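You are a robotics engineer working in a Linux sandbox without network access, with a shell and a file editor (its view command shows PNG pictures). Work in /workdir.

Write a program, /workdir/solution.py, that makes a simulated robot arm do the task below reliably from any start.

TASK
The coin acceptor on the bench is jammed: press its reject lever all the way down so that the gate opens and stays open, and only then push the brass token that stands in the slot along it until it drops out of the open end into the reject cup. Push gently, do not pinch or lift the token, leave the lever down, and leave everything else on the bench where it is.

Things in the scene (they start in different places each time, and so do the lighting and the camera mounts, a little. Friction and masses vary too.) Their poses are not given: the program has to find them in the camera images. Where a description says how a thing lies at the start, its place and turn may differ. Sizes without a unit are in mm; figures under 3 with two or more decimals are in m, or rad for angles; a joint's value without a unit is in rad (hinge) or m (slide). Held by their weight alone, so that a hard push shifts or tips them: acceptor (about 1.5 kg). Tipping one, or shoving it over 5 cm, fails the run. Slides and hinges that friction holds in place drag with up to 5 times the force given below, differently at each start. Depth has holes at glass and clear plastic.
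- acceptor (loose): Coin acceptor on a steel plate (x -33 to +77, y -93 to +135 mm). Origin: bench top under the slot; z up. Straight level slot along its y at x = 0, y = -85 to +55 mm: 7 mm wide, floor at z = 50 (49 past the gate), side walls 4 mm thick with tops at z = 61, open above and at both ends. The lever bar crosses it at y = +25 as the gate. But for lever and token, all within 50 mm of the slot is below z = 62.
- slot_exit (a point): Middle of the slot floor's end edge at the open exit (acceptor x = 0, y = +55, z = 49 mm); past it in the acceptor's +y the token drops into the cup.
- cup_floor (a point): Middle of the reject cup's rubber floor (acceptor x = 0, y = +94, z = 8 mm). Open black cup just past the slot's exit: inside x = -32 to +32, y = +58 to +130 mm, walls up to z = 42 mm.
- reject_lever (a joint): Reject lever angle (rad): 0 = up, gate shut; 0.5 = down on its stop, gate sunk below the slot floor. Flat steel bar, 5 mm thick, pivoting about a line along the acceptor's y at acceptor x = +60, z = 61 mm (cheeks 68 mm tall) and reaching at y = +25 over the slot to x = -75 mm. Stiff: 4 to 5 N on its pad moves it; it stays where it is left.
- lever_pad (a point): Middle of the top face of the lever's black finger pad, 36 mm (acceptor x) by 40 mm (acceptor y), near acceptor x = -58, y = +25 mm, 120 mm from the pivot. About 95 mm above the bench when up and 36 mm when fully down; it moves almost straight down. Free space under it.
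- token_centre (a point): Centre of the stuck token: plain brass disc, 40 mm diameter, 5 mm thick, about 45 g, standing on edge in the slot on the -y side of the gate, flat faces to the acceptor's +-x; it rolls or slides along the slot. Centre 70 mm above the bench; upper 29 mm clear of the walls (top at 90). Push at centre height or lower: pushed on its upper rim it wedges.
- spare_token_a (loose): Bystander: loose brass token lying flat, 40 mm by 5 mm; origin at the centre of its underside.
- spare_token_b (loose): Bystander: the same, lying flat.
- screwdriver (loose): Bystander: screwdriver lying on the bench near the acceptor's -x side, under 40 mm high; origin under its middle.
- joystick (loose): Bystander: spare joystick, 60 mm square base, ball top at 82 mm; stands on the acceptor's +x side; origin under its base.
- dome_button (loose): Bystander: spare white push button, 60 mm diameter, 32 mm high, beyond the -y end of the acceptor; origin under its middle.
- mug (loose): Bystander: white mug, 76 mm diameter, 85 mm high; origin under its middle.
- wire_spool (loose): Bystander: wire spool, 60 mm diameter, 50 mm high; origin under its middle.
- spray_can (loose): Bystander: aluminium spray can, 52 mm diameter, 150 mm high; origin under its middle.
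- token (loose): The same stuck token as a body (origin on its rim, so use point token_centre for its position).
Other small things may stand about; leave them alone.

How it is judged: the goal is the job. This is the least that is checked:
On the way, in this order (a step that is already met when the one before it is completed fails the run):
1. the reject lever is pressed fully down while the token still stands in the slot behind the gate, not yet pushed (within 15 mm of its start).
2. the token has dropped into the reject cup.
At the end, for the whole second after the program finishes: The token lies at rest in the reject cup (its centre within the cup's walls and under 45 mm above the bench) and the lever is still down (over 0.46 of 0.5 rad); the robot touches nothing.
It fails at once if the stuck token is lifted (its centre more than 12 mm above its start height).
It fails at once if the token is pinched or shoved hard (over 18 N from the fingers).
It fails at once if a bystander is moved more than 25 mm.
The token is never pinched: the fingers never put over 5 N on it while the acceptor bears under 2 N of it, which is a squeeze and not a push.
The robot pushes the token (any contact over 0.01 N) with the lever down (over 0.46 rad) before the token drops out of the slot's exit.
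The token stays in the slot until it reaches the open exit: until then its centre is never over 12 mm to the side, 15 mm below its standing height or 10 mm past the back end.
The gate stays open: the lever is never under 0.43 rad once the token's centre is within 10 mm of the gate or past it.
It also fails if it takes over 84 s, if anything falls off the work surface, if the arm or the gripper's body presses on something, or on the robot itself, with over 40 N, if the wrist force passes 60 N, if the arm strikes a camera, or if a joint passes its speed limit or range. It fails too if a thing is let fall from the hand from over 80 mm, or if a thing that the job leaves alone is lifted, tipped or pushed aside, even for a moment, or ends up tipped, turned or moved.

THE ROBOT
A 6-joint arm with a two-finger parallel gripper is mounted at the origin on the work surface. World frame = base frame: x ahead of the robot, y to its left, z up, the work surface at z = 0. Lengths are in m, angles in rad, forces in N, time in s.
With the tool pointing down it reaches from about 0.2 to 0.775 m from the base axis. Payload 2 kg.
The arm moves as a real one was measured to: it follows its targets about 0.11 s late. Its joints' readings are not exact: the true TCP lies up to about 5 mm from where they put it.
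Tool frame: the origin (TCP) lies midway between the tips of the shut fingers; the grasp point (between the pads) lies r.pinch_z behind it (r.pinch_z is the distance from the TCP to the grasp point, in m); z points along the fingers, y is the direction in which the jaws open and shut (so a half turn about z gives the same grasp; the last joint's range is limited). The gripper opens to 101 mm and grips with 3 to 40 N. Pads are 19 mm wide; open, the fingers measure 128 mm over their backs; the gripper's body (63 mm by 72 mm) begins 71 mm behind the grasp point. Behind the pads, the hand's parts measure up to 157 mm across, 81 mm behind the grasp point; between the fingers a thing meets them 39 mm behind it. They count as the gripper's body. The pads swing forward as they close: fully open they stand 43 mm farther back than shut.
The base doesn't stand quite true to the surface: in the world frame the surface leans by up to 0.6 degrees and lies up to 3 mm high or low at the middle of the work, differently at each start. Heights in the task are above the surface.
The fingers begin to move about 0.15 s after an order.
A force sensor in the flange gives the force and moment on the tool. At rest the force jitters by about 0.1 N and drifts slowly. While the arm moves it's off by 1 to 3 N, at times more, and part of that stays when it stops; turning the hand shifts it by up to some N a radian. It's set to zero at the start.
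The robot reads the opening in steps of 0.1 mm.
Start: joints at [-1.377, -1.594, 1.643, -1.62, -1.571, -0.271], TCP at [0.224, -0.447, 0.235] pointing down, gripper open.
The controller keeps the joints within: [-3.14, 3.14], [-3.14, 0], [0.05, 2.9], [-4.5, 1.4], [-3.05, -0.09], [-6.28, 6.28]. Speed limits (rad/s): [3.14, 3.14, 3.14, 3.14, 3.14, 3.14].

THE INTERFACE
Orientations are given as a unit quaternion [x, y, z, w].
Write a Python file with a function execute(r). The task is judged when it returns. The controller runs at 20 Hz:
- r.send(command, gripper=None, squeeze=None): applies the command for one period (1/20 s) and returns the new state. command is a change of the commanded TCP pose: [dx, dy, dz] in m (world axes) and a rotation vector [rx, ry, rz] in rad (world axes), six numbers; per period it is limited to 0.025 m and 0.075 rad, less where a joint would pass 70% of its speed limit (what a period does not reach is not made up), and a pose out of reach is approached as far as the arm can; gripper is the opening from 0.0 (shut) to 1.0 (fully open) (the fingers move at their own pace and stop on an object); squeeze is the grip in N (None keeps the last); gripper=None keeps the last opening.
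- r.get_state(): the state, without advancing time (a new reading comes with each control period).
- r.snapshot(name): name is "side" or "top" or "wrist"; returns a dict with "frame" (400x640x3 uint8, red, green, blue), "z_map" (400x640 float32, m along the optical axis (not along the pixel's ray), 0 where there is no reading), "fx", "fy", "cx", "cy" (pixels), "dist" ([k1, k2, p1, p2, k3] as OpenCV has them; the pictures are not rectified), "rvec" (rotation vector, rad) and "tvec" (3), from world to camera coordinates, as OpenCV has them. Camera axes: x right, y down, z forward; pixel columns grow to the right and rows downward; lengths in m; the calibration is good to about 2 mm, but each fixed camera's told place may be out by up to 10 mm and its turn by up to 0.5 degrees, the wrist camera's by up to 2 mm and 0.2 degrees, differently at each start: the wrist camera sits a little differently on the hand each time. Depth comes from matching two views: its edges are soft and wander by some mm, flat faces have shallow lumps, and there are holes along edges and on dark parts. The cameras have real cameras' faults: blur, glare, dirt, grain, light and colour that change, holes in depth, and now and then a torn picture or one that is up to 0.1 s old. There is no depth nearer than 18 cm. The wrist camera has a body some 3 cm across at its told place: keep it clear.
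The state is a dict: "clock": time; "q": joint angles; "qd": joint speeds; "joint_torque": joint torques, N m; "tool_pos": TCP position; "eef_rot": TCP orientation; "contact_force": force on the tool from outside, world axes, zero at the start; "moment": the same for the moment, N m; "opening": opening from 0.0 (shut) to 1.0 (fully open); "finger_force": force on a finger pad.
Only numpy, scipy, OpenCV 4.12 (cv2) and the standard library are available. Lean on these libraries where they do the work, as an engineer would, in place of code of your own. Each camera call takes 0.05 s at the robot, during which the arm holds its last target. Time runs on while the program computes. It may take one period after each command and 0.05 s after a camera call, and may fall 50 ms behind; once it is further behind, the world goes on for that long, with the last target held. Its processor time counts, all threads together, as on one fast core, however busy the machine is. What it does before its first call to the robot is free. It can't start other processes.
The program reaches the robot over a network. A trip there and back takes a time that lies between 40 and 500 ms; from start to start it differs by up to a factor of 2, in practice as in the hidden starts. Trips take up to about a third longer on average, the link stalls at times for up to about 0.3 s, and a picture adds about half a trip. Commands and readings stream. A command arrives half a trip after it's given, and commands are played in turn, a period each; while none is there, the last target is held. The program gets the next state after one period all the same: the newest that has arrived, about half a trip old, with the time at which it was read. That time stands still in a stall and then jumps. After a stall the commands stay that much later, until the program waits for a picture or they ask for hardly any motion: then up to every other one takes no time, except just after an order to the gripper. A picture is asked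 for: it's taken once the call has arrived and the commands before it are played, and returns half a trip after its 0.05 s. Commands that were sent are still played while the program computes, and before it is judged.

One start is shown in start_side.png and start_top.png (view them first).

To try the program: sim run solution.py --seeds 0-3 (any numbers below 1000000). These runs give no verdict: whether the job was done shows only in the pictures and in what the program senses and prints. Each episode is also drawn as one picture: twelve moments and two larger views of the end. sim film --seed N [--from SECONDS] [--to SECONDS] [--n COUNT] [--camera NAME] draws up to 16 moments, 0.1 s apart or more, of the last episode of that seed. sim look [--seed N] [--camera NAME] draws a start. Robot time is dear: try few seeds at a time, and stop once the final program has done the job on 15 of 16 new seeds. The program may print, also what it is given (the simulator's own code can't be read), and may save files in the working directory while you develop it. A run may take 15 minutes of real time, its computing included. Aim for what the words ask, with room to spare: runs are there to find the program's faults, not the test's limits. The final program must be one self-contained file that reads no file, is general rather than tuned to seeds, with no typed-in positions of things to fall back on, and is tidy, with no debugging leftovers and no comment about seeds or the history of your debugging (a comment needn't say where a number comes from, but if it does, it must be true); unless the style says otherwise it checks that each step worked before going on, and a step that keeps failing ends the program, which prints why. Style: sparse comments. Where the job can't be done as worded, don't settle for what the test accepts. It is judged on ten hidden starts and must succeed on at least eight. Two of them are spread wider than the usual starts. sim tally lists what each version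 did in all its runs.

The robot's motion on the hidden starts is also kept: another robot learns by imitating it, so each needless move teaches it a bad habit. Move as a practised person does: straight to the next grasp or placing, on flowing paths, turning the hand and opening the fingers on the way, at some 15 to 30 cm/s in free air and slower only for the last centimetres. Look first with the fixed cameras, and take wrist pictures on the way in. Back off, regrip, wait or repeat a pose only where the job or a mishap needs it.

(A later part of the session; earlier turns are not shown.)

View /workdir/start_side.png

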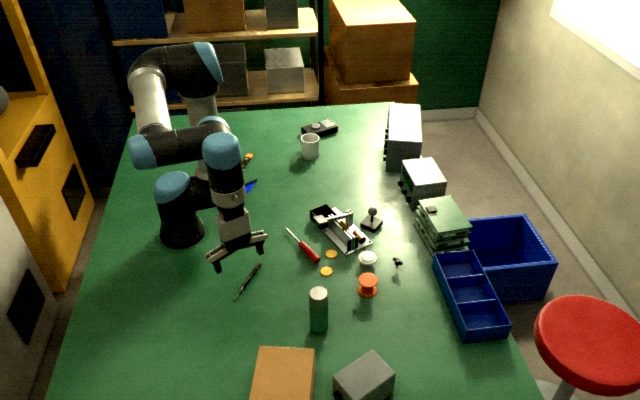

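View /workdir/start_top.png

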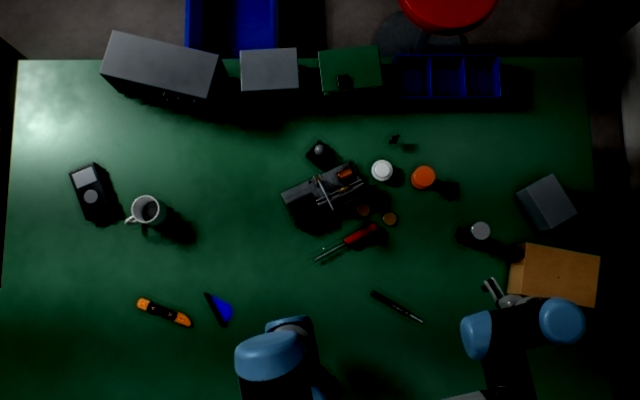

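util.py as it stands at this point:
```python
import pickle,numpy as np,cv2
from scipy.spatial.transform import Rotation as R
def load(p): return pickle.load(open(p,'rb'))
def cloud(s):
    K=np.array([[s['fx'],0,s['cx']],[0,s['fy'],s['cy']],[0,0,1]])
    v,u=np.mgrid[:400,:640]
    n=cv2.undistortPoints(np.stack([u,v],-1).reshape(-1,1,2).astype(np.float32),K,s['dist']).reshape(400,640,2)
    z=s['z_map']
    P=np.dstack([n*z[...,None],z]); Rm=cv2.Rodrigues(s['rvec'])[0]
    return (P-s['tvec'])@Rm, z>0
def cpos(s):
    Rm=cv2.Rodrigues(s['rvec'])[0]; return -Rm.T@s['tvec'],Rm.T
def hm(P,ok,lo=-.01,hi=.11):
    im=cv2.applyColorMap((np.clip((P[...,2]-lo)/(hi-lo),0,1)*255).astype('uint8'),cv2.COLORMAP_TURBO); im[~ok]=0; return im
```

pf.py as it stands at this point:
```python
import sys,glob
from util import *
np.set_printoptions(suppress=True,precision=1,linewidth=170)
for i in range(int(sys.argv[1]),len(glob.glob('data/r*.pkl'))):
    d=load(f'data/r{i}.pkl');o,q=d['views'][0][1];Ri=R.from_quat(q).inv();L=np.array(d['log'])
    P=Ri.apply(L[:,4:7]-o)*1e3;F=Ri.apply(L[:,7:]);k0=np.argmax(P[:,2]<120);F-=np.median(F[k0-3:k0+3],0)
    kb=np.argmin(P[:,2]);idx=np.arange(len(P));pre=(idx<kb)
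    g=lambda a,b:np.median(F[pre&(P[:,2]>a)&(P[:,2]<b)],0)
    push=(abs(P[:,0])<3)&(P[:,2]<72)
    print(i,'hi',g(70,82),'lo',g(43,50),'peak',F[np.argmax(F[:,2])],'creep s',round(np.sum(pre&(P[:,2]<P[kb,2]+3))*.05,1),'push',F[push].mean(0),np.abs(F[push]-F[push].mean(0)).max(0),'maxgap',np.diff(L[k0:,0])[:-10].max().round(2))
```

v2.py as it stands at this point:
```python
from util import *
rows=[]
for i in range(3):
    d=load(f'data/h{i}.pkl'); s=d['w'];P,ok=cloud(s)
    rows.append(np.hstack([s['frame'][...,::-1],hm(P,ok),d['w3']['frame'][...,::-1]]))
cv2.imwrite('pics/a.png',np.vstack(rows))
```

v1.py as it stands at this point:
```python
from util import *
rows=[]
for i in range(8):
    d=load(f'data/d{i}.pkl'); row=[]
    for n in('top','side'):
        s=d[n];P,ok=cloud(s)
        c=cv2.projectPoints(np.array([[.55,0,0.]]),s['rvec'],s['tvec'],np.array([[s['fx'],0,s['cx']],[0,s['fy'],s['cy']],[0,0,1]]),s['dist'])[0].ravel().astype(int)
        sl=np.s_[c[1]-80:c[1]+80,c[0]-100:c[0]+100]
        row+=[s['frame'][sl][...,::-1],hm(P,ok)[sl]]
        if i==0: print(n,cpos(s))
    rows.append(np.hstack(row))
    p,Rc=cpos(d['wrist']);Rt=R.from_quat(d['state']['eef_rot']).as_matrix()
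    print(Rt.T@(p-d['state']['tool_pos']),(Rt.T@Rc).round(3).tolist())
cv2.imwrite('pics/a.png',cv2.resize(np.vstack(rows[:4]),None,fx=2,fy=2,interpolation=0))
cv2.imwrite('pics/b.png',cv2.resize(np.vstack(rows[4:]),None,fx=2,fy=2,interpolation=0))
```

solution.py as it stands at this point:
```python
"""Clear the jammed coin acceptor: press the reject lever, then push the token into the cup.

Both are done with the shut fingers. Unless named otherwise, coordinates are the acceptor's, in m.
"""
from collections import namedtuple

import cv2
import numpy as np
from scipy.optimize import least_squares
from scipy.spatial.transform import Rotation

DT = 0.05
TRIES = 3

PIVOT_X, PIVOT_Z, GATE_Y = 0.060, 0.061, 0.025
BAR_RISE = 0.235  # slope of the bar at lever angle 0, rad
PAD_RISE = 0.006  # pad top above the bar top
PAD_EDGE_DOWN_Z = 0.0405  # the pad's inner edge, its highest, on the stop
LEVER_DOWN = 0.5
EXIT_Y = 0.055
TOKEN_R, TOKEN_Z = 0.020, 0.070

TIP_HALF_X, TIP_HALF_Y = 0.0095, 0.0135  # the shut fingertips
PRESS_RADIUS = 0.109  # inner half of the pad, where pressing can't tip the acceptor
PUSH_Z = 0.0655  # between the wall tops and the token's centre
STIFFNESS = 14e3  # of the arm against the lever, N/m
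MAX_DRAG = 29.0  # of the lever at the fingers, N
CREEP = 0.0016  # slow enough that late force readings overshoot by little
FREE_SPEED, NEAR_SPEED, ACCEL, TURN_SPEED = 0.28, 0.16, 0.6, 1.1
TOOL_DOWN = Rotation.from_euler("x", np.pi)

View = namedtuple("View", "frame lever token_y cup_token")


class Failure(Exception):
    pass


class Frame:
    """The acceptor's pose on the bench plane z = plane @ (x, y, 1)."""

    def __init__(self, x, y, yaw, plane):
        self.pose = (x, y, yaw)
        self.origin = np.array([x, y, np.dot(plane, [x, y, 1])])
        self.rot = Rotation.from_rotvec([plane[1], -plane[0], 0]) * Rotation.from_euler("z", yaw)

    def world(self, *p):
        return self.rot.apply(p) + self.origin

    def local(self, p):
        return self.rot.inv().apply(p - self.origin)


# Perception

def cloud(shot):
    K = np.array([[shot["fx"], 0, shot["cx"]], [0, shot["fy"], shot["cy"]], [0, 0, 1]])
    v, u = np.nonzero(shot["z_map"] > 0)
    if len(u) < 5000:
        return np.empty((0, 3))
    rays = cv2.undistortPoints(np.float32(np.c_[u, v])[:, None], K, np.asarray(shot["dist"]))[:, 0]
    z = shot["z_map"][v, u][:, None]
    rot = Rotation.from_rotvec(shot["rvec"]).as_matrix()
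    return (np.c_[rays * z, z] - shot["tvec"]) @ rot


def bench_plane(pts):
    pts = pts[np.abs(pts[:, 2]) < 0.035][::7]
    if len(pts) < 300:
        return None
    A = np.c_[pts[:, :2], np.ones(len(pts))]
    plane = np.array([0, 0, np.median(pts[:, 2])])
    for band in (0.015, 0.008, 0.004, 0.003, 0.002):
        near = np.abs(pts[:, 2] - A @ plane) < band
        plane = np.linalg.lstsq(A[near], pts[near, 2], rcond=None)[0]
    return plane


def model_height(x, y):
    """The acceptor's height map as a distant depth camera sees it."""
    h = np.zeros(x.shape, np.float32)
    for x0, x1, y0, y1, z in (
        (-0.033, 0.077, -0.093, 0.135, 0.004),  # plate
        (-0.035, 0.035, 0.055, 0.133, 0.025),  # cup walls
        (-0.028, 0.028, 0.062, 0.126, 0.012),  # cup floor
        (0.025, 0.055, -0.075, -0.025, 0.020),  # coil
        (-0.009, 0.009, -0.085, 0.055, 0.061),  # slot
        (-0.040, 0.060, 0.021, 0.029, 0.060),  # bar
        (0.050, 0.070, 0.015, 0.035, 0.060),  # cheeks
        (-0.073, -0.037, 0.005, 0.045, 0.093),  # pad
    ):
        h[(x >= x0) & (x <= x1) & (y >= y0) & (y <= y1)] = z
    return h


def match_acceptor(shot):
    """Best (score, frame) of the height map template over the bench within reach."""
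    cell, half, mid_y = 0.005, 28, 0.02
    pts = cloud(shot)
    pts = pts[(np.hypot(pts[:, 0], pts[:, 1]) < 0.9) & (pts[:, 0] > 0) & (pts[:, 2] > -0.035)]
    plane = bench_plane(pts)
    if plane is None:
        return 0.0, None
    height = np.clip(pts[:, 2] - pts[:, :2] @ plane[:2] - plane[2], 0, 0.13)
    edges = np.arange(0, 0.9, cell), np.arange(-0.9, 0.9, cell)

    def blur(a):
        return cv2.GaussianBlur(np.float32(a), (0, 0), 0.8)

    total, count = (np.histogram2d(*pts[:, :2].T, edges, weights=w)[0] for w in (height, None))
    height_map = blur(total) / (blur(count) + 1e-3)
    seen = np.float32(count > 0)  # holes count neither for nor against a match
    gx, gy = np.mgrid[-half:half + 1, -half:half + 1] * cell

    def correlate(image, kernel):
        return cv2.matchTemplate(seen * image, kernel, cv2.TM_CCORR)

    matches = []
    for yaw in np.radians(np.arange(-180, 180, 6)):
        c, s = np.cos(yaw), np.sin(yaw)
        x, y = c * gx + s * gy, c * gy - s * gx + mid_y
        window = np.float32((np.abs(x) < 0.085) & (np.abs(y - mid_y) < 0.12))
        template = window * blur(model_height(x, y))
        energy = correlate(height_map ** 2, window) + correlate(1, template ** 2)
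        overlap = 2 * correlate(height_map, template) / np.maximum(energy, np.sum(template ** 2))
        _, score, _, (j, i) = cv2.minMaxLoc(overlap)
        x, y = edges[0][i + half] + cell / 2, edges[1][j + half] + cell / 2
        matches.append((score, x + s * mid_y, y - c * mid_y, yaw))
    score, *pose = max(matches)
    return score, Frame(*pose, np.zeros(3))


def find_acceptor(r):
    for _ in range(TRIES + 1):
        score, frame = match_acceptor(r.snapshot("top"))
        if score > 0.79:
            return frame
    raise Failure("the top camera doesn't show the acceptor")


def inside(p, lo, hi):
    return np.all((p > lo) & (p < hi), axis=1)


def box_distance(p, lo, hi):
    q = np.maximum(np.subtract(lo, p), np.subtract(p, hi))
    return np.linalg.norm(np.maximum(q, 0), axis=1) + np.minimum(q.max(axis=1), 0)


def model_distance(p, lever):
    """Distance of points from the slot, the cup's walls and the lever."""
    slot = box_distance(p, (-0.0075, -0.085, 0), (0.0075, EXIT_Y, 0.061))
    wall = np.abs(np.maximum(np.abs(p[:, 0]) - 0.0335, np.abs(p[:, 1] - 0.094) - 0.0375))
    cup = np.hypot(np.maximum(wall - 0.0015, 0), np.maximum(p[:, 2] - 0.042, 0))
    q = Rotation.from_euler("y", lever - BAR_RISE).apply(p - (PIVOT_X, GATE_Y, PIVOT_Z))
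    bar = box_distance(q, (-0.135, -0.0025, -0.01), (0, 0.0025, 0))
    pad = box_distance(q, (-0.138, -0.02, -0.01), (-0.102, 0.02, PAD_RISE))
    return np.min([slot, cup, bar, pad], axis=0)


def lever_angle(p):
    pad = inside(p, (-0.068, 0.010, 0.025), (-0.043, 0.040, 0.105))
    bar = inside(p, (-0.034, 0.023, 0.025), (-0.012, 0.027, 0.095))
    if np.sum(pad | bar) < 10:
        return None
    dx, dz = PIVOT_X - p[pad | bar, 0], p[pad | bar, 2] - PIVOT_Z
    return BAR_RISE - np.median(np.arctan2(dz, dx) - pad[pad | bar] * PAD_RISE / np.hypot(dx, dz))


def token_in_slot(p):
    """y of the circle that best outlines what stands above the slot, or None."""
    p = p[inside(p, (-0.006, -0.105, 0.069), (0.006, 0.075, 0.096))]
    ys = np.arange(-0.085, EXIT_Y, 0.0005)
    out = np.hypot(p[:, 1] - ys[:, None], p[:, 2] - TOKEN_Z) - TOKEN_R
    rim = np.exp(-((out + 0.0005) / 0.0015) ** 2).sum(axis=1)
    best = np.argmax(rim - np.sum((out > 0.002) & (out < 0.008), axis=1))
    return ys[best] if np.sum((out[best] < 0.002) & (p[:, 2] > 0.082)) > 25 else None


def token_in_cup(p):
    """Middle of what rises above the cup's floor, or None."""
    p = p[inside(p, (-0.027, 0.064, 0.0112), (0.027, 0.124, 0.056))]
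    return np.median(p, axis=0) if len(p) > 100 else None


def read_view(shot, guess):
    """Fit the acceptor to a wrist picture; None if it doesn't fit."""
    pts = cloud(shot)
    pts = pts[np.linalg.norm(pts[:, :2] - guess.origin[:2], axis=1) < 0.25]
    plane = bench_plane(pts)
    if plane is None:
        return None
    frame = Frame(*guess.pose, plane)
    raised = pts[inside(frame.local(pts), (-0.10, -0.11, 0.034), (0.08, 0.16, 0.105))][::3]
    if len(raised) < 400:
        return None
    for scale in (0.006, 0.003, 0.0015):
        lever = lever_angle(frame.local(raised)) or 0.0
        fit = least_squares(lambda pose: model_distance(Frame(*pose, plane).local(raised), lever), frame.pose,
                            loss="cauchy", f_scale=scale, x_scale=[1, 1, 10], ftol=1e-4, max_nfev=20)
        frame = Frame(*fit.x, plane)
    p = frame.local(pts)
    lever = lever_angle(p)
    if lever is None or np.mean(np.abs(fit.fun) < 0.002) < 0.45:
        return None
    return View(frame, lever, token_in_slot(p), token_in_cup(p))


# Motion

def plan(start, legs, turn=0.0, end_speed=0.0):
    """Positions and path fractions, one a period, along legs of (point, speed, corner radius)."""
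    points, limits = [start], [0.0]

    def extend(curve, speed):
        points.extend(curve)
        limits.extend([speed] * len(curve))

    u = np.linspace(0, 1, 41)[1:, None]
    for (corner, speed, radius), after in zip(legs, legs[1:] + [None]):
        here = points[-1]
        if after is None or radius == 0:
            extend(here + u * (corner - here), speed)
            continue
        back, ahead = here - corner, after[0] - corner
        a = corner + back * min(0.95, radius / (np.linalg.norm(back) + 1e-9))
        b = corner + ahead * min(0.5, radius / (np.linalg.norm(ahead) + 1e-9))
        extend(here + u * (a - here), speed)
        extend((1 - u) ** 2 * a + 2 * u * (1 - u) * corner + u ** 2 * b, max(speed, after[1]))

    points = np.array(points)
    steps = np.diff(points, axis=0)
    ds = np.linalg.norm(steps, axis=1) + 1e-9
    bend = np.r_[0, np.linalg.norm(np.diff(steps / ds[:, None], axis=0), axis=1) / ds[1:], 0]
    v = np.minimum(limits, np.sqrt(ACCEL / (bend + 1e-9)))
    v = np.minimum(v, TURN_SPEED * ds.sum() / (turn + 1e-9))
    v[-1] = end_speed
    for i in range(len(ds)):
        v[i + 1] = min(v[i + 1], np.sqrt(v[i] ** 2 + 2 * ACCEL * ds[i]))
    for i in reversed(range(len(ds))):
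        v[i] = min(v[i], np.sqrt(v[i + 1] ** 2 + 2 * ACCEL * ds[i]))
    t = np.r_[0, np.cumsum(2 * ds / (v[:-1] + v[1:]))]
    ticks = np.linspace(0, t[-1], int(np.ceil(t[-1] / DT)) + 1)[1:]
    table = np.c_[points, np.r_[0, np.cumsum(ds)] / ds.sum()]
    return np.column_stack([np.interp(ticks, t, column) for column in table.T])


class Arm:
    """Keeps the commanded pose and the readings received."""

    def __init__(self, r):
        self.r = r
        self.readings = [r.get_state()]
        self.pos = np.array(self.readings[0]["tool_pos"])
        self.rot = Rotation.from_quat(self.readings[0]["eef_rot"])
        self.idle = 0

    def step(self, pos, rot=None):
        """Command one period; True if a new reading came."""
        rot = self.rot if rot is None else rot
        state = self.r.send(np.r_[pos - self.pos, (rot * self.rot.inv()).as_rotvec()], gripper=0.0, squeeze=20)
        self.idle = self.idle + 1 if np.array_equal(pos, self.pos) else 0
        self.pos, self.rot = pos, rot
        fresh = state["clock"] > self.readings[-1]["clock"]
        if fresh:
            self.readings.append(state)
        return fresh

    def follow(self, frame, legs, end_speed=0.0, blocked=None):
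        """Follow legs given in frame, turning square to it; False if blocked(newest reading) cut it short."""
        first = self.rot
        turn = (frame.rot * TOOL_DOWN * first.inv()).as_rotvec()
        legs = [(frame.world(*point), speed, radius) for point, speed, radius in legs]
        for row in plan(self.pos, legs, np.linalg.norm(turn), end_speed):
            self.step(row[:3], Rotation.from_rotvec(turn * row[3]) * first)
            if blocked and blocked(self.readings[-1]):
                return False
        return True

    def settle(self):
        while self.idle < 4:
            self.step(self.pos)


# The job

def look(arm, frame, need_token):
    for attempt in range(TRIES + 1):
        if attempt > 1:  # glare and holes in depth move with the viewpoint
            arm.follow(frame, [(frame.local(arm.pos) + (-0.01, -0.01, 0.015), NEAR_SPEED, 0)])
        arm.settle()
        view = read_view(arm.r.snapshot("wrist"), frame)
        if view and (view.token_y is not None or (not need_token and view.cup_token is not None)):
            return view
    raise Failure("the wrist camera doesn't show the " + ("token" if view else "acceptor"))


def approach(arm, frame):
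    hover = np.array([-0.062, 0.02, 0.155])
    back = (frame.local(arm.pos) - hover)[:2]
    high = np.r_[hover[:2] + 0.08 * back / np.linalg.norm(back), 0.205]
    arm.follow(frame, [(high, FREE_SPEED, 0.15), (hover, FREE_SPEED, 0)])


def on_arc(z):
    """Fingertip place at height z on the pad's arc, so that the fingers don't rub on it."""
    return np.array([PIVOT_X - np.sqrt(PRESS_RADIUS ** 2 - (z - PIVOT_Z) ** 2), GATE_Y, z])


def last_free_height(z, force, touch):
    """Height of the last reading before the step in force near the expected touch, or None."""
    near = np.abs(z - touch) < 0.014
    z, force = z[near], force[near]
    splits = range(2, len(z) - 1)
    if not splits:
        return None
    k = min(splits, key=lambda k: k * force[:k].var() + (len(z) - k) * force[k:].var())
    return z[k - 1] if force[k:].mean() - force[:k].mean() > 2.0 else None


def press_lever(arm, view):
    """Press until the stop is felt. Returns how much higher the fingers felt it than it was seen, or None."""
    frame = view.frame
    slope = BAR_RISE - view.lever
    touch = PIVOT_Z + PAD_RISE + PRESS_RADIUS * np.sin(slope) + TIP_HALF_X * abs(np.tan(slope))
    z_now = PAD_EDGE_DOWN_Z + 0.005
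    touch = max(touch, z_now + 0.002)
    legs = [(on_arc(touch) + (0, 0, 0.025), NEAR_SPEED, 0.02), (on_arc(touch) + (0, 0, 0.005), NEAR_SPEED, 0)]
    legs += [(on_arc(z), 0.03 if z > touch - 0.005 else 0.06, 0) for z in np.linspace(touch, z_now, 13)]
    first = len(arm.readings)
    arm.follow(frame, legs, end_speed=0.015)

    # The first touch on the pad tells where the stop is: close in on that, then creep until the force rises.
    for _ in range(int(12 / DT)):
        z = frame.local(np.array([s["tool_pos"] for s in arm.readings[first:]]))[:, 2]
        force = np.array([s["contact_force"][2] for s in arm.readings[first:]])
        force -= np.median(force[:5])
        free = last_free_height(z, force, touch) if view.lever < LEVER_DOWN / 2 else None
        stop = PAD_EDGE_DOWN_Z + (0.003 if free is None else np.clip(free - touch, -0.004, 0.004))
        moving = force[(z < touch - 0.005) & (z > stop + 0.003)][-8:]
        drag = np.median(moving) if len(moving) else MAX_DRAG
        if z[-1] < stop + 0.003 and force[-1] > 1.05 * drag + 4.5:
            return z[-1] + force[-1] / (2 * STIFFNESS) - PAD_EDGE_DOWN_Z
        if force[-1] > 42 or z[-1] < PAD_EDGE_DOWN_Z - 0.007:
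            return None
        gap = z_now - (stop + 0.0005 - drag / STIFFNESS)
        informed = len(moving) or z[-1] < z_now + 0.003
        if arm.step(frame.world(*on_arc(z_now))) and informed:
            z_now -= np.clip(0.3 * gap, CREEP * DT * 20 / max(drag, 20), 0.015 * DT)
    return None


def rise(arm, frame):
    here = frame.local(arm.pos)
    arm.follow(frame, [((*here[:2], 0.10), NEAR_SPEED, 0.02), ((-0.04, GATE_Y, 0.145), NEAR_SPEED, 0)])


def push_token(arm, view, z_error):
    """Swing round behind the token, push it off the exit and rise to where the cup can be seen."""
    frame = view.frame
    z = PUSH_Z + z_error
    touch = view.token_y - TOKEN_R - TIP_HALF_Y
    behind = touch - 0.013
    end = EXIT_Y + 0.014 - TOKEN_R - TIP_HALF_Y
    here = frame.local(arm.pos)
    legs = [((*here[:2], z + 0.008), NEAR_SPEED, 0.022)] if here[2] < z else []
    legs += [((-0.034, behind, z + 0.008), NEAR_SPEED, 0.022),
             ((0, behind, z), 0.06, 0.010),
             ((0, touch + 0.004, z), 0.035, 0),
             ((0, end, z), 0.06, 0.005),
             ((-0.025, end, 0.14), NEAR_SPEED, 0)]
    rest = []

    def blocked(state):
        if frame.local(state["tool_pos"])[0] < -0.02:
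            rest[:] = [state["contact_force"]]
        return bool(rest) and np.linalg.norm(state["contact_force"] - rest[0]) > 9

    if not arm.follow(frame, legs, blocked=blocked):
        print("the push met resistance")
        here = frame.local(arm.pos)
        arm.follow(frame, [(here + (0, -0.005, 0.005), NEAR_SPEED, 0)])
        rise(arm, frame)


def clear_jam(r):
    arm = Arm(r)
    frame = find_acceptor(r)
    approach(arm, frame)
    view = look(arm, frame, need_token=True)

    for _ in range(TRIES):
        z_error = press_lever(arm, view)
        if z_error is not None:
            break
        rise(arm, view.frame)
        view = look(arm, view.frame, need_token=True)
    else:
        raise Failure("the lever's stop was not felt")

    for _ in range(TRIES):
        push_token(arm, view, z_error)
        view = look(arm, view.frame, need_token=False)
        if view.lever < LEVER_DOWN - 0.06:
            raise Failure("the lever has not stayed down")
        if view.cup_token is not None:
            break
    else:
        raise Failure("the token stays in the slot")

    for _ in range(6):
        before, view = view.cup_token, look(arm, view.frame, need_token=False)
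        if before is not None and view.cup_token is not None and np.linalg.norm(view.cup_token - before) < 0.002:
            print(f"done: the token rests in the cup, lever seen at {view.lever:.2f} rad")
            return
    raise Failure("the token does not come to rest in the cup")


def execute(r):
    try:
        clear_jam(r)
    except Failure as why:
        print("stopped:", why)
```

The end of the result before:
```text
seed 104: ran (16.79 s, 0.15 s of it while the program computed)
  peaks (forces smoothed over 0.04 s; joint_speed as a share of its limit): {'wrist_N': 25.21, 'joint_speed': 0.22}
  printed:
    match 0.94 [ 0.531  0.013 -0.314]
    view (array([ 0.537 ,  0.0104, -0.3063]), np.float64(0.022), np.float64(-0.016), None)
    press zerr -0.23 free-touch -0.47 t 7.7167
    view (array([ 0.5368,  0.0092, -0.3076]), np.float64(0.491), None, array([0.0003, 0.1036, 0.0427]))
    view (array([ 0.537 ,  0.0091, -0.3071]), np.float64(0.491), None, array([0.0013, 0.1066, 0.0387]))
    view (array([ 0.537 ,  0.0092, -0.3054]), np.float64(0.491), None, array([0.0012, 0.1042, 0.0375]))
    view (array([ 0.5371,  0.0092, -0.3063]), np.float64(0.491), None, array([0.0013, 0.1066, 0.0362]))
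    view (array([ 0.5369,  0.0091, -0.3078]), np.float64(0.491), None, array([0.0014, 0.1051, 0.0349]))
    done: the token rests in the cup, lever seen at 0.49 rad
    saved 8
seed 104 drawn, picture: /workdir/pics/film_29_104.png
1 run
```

```bash
cd /workdir; python3 - <<'E'
s=open('solution.py').read()
a=s.index('def token_in_cup');b=s.index('def read_view')
s=s[:a]+'''def token_in_cup(p):
    """Middle (x, y) of the top of what rises above the cup's floor, or None."""
    p = p[inside(p, (-0.027, 0.064, 0.0112), (0.027, 0.124, 0.056))]
    if len(p) < 100:
        return None
    top = p[p[:, 2] > np.percentile(p[:, 2], 90) - 0.005, :2]
    return np.percentile(top, [5, 95], axis=0).mean(axis=0)


'''+s[b:]
s=s.replace("view.cup_token - before) < 0.002","view.cup_token - before) < 0.003")
open('solution.py','w').write(s)
E
cat > t8.py <<'E'
from util import load
from solution import *
for i in range(9):
    d=load(f'data/r{i}.pkl');print([(read_view(s,Frame(*g,np.zeros(3))).cup_token*1e3).round(1).tolist() for (n,s),(g,_) in zip(d['shots'][2:],d['views'][1:])])
E
python3 t8.py
```

```text
[[-1.0, 105.9], [-1.2, 106.4]]
[[-0.5, 109.7], [-0.4, 109.6]]
[[-0.2, 106.1], [-0.6, 106.5]]
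[[0.5, 109.8], [0.6, 110.1]]
[[-0.1, 110.2], [-0.0, 110.4]]
[[-0.8, 110.4], [-0.8, 110.6]]
[[0.1, 110.3], [-0.3, 110.6]]
[[0.1, 110.7], [-0.0, 110.2]]
[[0.1, 110.8], [0.0, 110.8], [-0.1, 110.5], [-0.3, 110.6], [-0.3, 110.7]]
```

```bash
cd /workdir; sim run solution.py --seeds 200-207 | grep -v 'printed:' | sed 's/(forces.*limit)//'
```

```text
seed 200: ran (15.47 s, 0.12 s of it while the program computed)
  peaks : {'wrist_N': 22.76, 'joint_speed': 0.21}
    done: the token rests in the cup, lever seen at 0.49 rad
seed 201: ran (14.16 s, 0.11 s of it while the program computed)
  peaks : {'wrist_N': 24.68, 'joint_speed': 0.22}
    done: the token rests in the cup, lever seen at 0.49 rad
seed 202: ran (14.9 s, 0.12 s of it while the program computed)
  peaks : {'wrist_N': 24.68, 'joint_speed': 0.19}
    done: the token rests in the cup, lever seen at 0.49 rad
seed 203: ran (13.2 s, 0.12 s of it while the program computed)
  peaks : {'wrist_N': 24.6, 'joint_speed': 0.22}
    done: the token rests in the cup, lever seen at 0.49 rad
seed 204: ran (14.31 s, 0.1 s of it while the program computed)
  peaks : {'wrist_N': 25.41, 'joint_speed': 0.23}
    done: the token rests in the cup, lever seen at 0.49 rad
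seed 205: ran (15.67 s, 0.11 s of it while the program computed)
  peaks : {'wrist_N': 21.44, 'joint_speed': 0.21}
    done: the token rests in the cup, lever seen at 0.49 rad
seed 206: ran (13.56 s, 0.12 s of it while the program computed)
  peaks : {'wrist_N': 22.7, 'joint_speed': 0.2}
    done: the token rests in the cup, lever seen at 0.49 rad
seed 207: ran (14.22 s, 0.17 s of it while the program computed)
  peaks : {'wrist_N': 20.27, 'joint_speed': 0.19}
    done: the token rests in the cup, lever seen at 0.49 rad
seed 200 drawn, picture: /workdir/pics/film_37_200.png
seed 201 drawn, picture: /workdir/pics/film_37_201.png
seed 202 drawn, picture: /workdir/pics/film_37_202.png
seed 203 drawn, picture: /workdir/pics/film_37_203.png
seed 204 drawn, picture: /workdir/pics/film_37_204.png
seed 205 drawn, picture: /workdir/pics/film_37_205.png
seed 206 drawn, picture: /workdir/pics/film_37_206.png
seed 207 drawn, picture: /workdir/pics/film_37_207.png
8 run
```

```bash
cd /workdir; sim run solution.py --seeds 208-215 | grep -v 'printed:\|drawn' | sed 's/(forces.*limit)//'; python3 -c "
import cv2,numpy as np,glob
F=[cv2.imread(glob.glob(f'pics/film_*_{s}.png')[0]) for s in range(200,216)]
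im=[cv2.resize(f[675:,:600],(480,360)) for f in F]
cv2.imwrite('pics/a.png',np.vstack([np.hstack(im[i:i+4]) for i in range(0,16,4)]))
c=lambda a:cv2.resize(a[60:200,100:220],None,fx=2,fy=2,interpolation=cv2.INTER_CUBIC)
im=[np.hstack([c(f[:225,:300]),c(f[450:675,900:])]) for f in F]
cv2.imwrite('pics/b.png',np.vstack([np.hstack(im[i:i+4]) for i in range(0,16,4)]))"; sim tally; cat solution.py | sed -n '255,400p'
```

View /workdir/pics/a.png

View /workdir/pics/b.png

```text
seed 208: ran (14.13 s, 0.12 s of it while the program computed)
  peaks : {'wrist_N': 20.86, 'joint_speed': 0.23}
    done: the token rests in the cup, lever seen at 0.49 rad
seed 209: ran (15.71 s, 0.12 s of it while the program computed)
  peaks : {'wrist_N': 22.11, 'joint_speed': 0.21}
    done: the token rests in the cup, lever seen at 0.49 rad
seed 210: ran (14.76 s, 0.12 s of it while the program computed)
  peaks : {'wrist_N': 24.11, 'joint_speed': 0.22}
    done: the token rests in the cup, lever seen at 0.49 rad
seed 211: ran (13.22 s, 0.12 s of it while the program computed)
  peaks : {'wrist_N': 23.72, 'joint_speed': 0.21}
    done: the token rests in the cup, lever seen at 0.49 rad
seed 212: ran (14.57 s, 0.1 s of it while the program computed)
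  peaks : {'wrist_N': 21.58, 'joint_speed': 0.21}
    done: the token rests in the cup, lever seen at 0.49 rad
seed 213: ran (13.97 s, 0.08 s of it while the program computed)
  peaks : {'wrist_N': 25.57, 'joint_speed': 0.22}
    done: the token rests in the cup, lever seen at 0.49 rad
seed 214: ran (14.26 s, 0.09 s of it while the program computed)
  peaks : {'wrist_N': 20.32, 'joint_speed': 0.22}
    done: the token rests in the cup, lever seen at 0.49 rad
seed 215: ran (14.62 s, 0.11 s of it while the program computed)
  peaks : {'wrist_N': 21.82, 'joint_speed': 0.19}
    done: the token rests in the cup, lever seen at 0.49 rad
8 run
version 1, dump.py: 1 runs, on seeds 0; peak wrist force 0 N, highest fall 0 mm, largest shift of a thing to be left alone 0 mm
version 2, dump.py: 7 runs, on seeds 1-7; peak wrist force 0 N, highest fall 0 mm, largest shift of a thing to be left alone 0 mm
version 3, e1.py: 3 runs, on seeds 0-2; peak wrist force 0 N, highest fall 0 mm, largest shift of a thing to be left alone 0 mm
version 4, e2.py: 1 runs, on seeds 3; peak wrist force 54 N, highest fall 0 mm, largest shift of a thing to be left alone 0 mm
version 5, dev.py: 2 runs, on seeds 0-1; peak wrist force 23 N, highest fall 38 mm, largest shift of a thing to be left alone 0 mm
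version 6, dev.py: 6 runs, on seeds 2-7; peak wrist force 25 N, highest fall 46 mm, largest shift of a thing to be left alone 0 mm
version 7, solution.py: 8 runs, on seeds 100-107; peak wrist force 26 N, highest fall 50 mm, largest shift of a thing to be left alone 0 mm
version 8, dev.py: 1 runs, on seeds 104; peak wrist force 25 N, highest fall 18 mm, largest shift of a thing to be left alone 0 mm
version 9, solution.py as it stands: 16 runs, on seeds 200-215; peak wrist force 26 N, highest fall 50 mm, largest shift of a thing to be left alone 0 mm
        self.r = r
        self.readings = [r.get_state()]
        self.pos = np.array(self.readings[0]["tool_pos"])
        self.rot = Rotation.from_quat(self.readings[0]["eef_rot"])
        self.idle = 0

    def step(self, pos, rot=None):
        """Command one period; True if a new reading came."""
        rot = self.rot if rot is None else rot
        state = self.r.send(np.r_[pos - self.pos, (rot * self.rot.inv()).as_rotvec()], gripper=0.0, squeeze=20)
        self.idle = self.idle + 1 if np.array_equal(pos, self.pos) else 0
        self.pos, self.rot = pos, rot
        fresh = state["clock"] > self.readings[-1]["clock"]
        if fresh:
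            self.readings.append(state)
        return fresh

    def follow(self, frame, legs, end_speed=0.0, blocked=None):
        """Follow legs given in frame, turning square to it; False if blocked(newest reading) cut it short."""
        first = self.rot
        turn = (frame.rot * TOOL_DOWN * first.inv()).as_rotvec()
        legs = [(frame.world(*point), speed, radius) for point, speed, radius in legs]
        for row in plan(self.pos, legs, np.linalg.norm(turn), end_speed):
            self.step(row[:3], Rotation.from_rotvec(turn * row[3]) * first)
            if blocked and blocked(self.readings[-1]):
                return False
        return True

    def settle(self):
        while self.idle < 4:
            self.step(self.pos)


# The job

def look(arm, frame, need_token):
    for attempt in range(TRIES + 1):
        if attempt > 1:  # glare and holes in depth move with the viewpoint
            arm.follow(frame, [(frame.local(arm.pos) + (-0.01, -0.01, 0.015), NEAR_SPEED, 0)])
        arm.settle()
        view = read_view(arm.r.snapshot("wrist"), frame)
        if view and (view.token_y is not None or (not need_token and view.cup_token is not None)):
            return view
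    raise Failure("the wrist camera doesn't show the " + ("token" if view else "acceptor"))


def approach(arm, frame):
    hover = np.array([-0.062, 0.02, 0.155])
    back = (frame.local(arm.pos) - hover)[:2]
    high = np.r_[hover[:2] + 0.08 * back / np.linalg.norm(back), 0.205]
    arm.follow(frame, [(high, FREE_SPEED, 0.15), (hover, FREE_SPEED, 0)])


def on_arc(z):
    """Fingertip place at height z on the pad's arc, so that the fingers don't rub on it."""
    return np.array([PIVOT_X - np.sqrt(PRESS_RADIUS ** 2 - (z - PIVOT_Z) ** 2), GATE_Y, z])


def last_free_height(z, force, touch):
    """Height of the last reading before the step in force near the expected touch, or None."""
    near = np.abs(z - touch) < 0.014
    z, force = z[near], force[near]
    splits = range(2, len(z) - 1)
    if not splits:
        return None
    k = min(splits, key=lambda k: k * force[:k].var() + (len(z) - k) * force[k:].var())
    return z[k - 1] if force[k:].mean() - force[:k].mean() > 2.0 else None


def press_lever(arm, view):
    """Press until the stop is felt. Returns how much higher the fingers felt it than it was seen, or None."""
    frame = view.frame
    slope = BAR_RISE - view.lever
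    touch = PIVOT_Z + PAD_RISE + PRESS_RADIUS * np.sin(slope) + TIP_HALF_X * abs(np.tan(slope))
    z_now = PAD_EDGE_DOWN_Z + 0.005
    touch = max(touch, z_now + 0.002)
    legs = [(on_arc(touch) + (0, 0, 0.025), NEAR_SPEED, 0.02), (on_arc(touch) + (0, 0, 0.005), NEAR_SPEED, 0)]
    legs += [(on_arc(z), 0.03 if z > touch - 0.005 else 0.06, 0) for z in np.linspace(touch, z_now, 13)]
    first = len(arm.readings)
    arm.follow(frame, legs, end_speed=0.015)

    # The first touch on the pad tells where the stop is: close in on that, then creep until the force rises.
    for _ in range(int(12 / DT)):
        z = frame.local(np.array([s["tool_pos"] for s in arm.readings[first:]]))[:, 2]
        force = np.array([s["contact_force"][2] for s in arm.readings[first:]])
        force -= np.median(force[:5])
        free = last_free_height(z, force, touch) if view.lever < LEVER_DOWN / 2 else None
        stop = PAD_EDGE_DOWN_Z + (0.003 if free is None else np.clip(free - touch, -0.004, 0.004))
        moving = force[(z < touch - 0.005) & (z > stop + 0.003)][-8:]
        drag = np.median(moving) if len(moving) else MAX_DRAG
        if z[-1] < stop + 0.003 and force[-1] > 1.05 * drag + 4.5:
            return z[-1] + force[-1] / (2 * STIFFNESS) - PAD_EDGE_DOWN_Z
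        if force[-1] > 42 or z[-1] < PAD_EDGE_DOWN_Z - 0.007:
            return None
        gap = z_now - (stop + 0.0005 - drag / STIFFNESS)
        informed = len(moving) or z[-1] < z_now + 0.003
        if arm.step(frame.world(*on_arc(z_now))) and informed:
            z_now -= np.clip(0.3 * gap, CREEP * DT * 20 / max(drag, 20), 0.015 * DT)
    return None


def rise(arm, frame):
    here = frame.local(arm.pos)
    arm.follow(frame, [((*here[:2], 0.10), NEAR_SPEED, 0.02), ((-0.04, GATE_Y, 0.145), NEAR_SPEED, 0)])


def push_token(arm, view, z_error):
    """Swing round behind the token, push it off the exit and rise to where the cup can be seen."""
    frame = view.frame
    z = PUSH_Z + z_error
    touch = view.token_y - TOKEN_R - TIP_HALF_Y
    behind = touch - 0.013
    end = EXIT_Y + 0.014 - TOKEN_R - TIP_HALF_Y
    here = frame.local(arm.pos)
    legs = [((*here[:2], z + 0.008), NEAR_SPEED, 0.022)] if here[2] < z else []
    legs += [((-0.034, behind, z + 0.008), NEAR_SPEED, 0.022),
             ((0, behind, z), 0.06, 0.010),
             ((0, touch + 0.004, z), 0.035, 0),
             ((0, end, z), 0.06, 0.005),
             ((-0.025, end, 0.14), NEAR_SPEED, 0)]
    rest = []

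    def blocked(state):
        if frame.local(state["tool_pos"])[0] < -0.02:
            rest[:] = [state["contact_force"]]
        return bool(rest) and np.linalg.norm(state["contact_force"] - rest[0]) > 9

    if not arm.follow(frame, legs, blocked=blocked):
        print("the push met resistance")
        here = frame.local(arm.pos)
        arm.follow(frame, [(here + (0, -0.005, 0.005), NEAR_SPEED, 0)])
        rise(arm, frame)


def clear_jam(r):
    arm = Arm(r)
    frame = find_acceptor(r)
    approach(arm, frame)
    view = look(arm, frame, need_token=True)

    for _ in range(TRIES):
        z_error = press_lever(arm, view)
        if z_error is not None:
            break
        rise(arm, view.frame)
        view = look(arm, view.frame, need_token=True)
```

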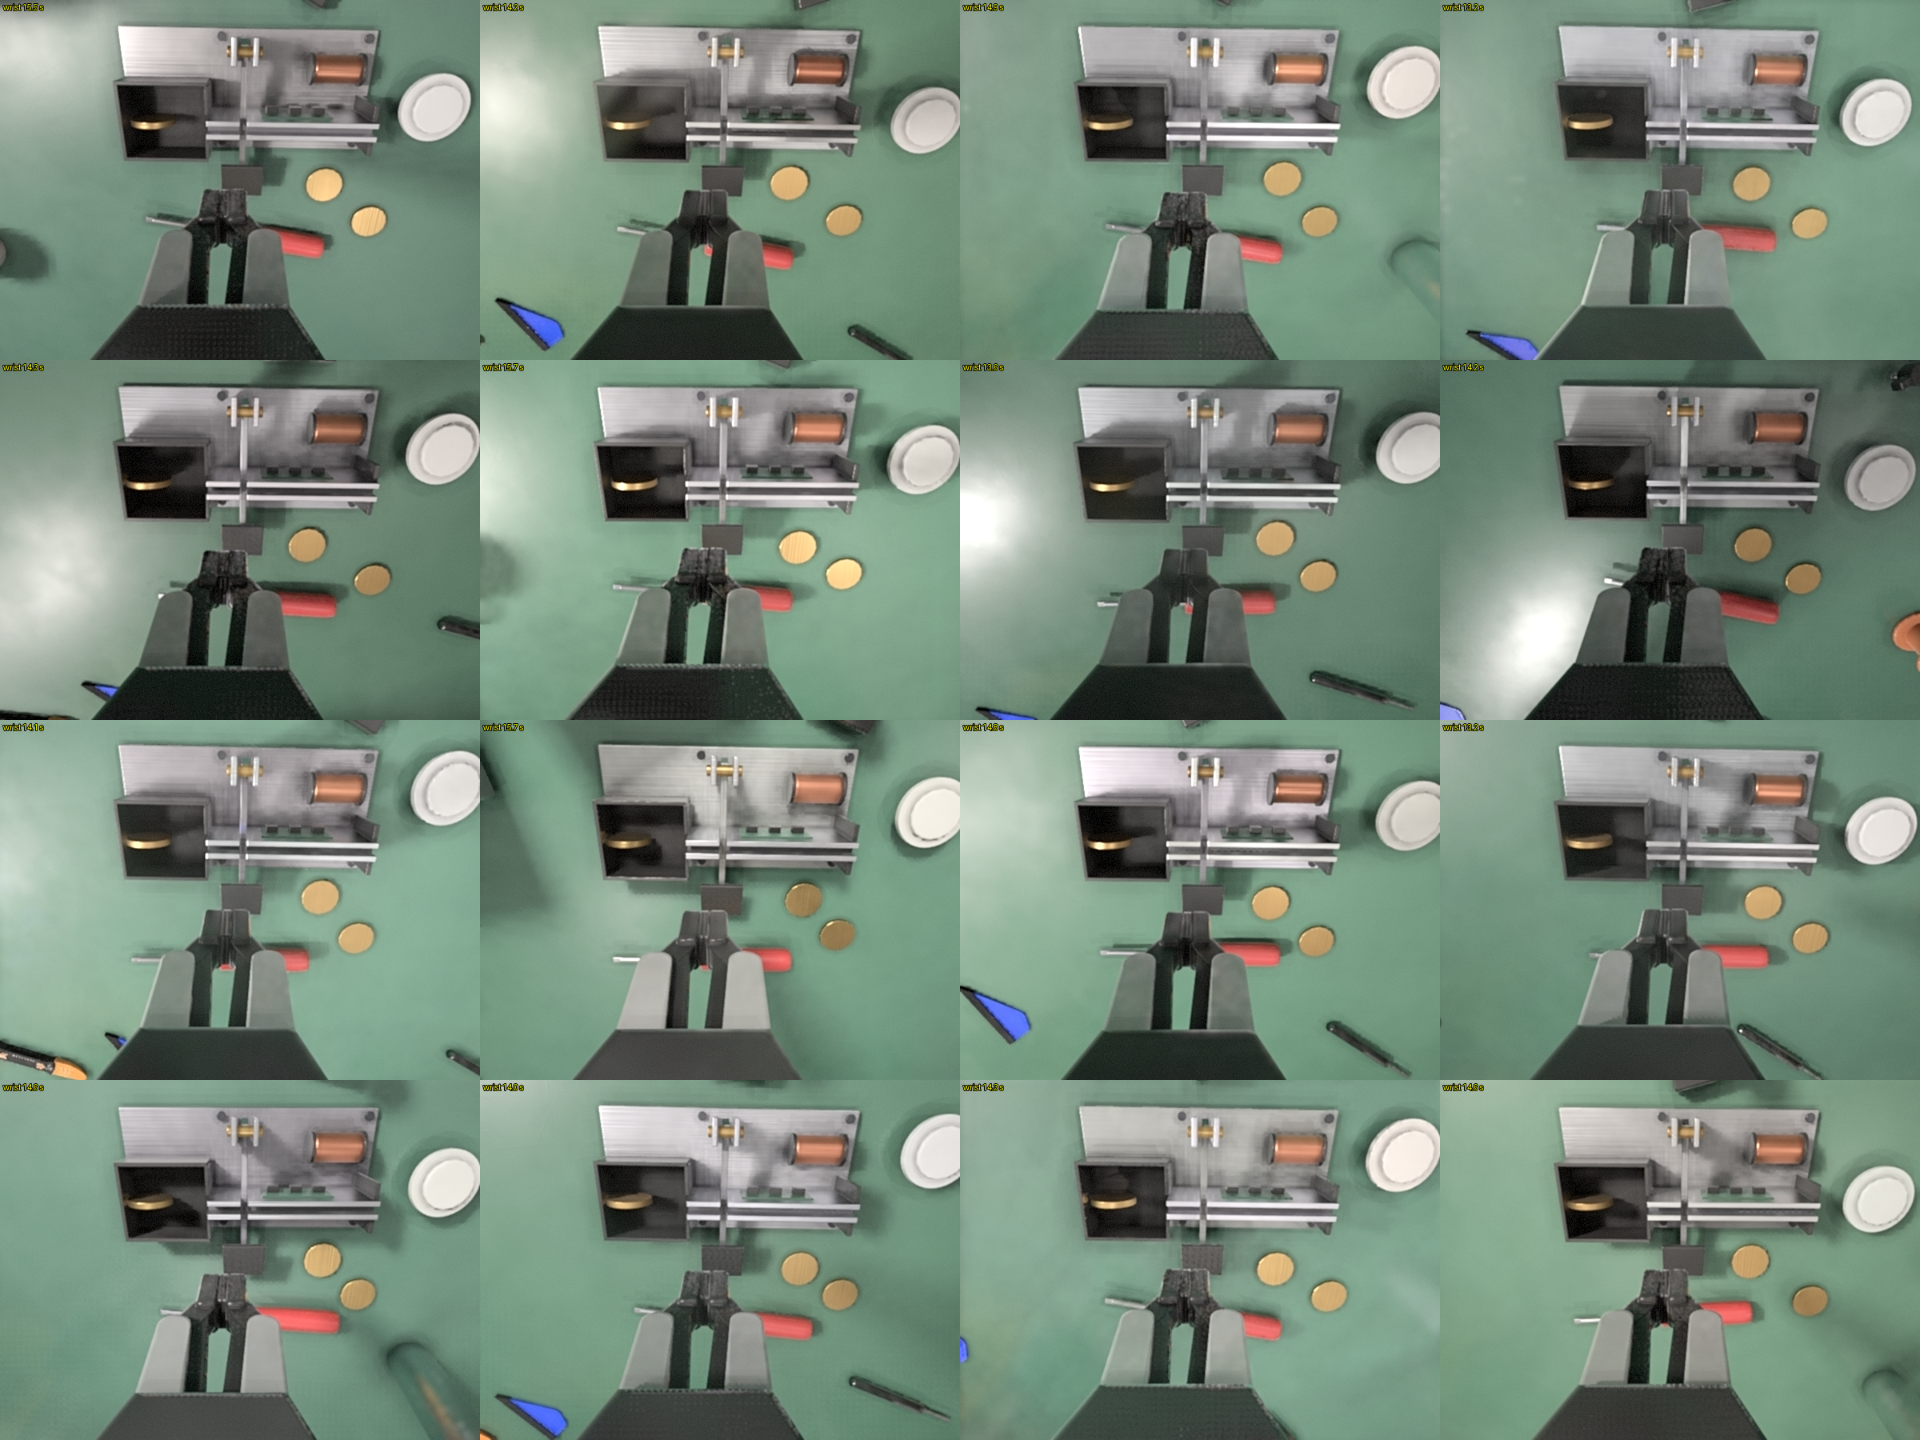

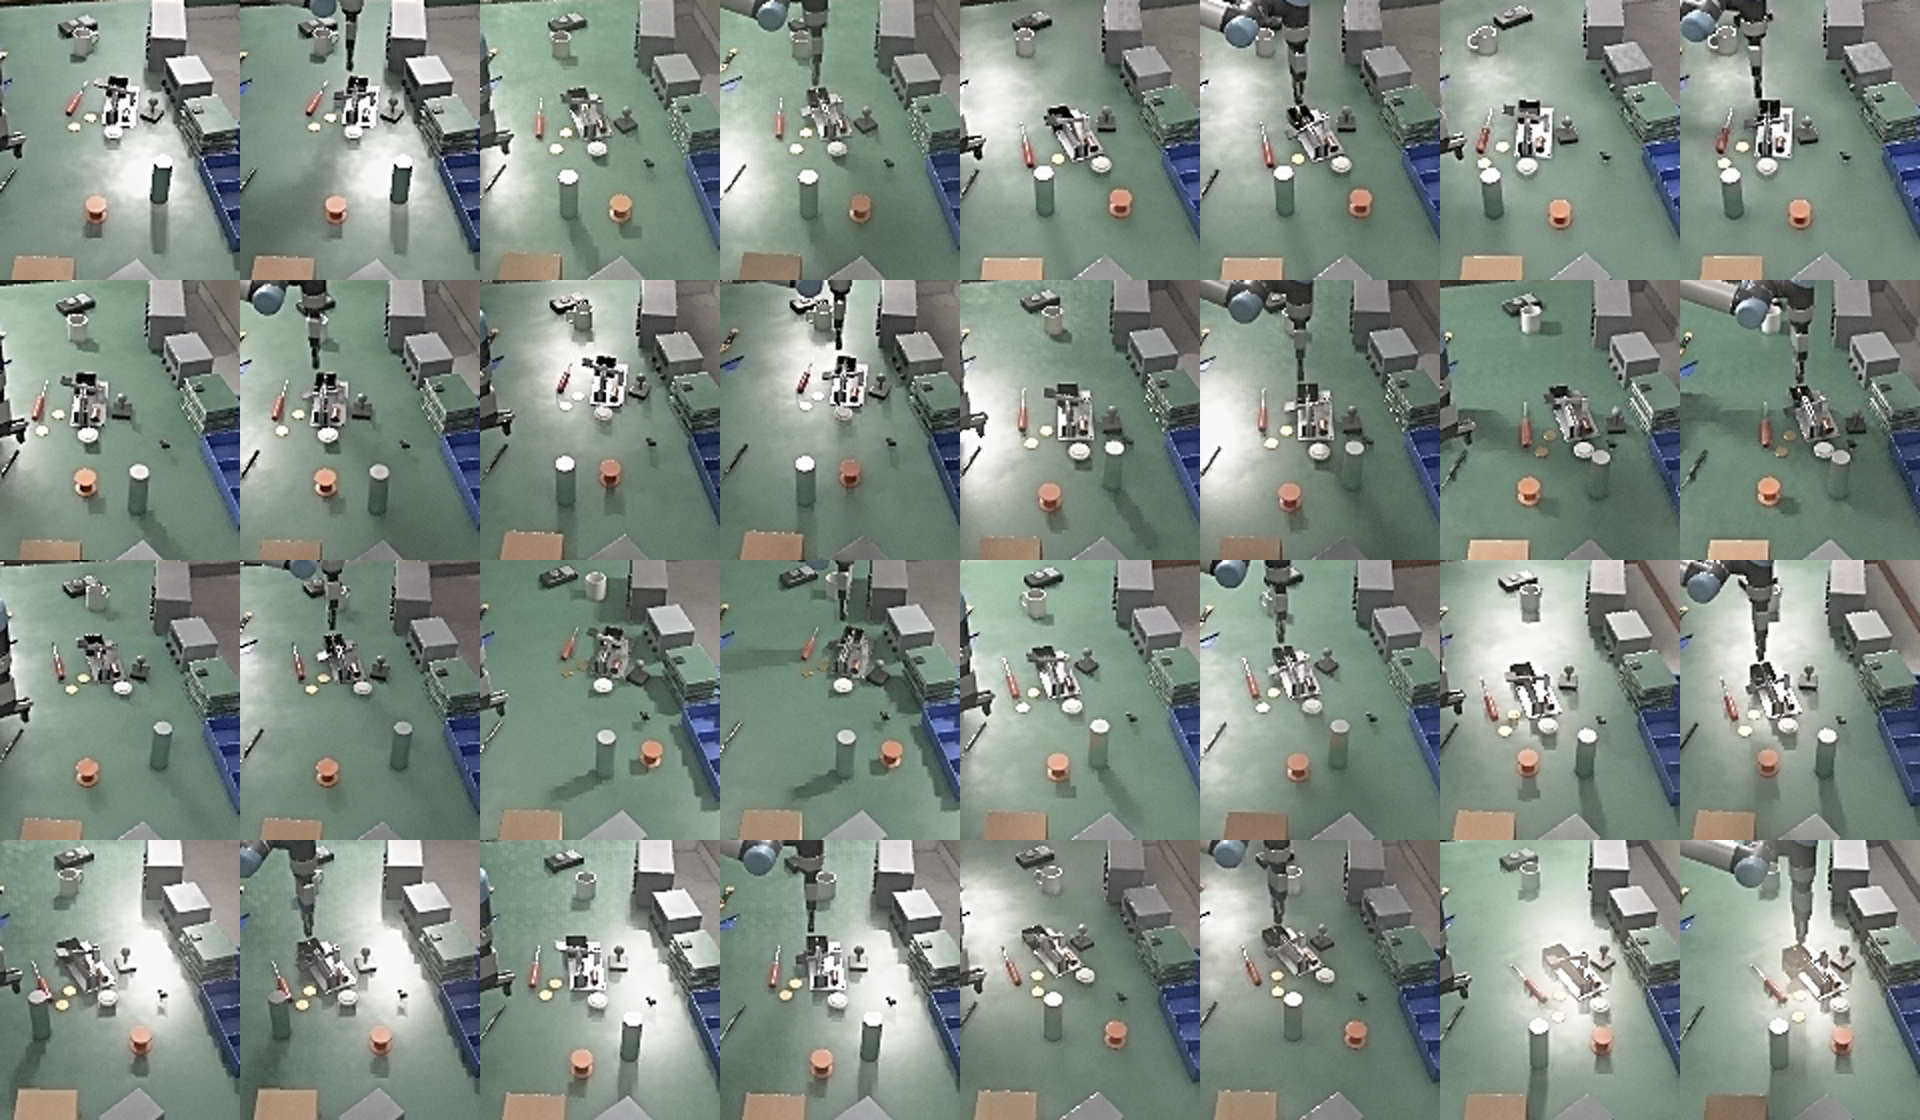

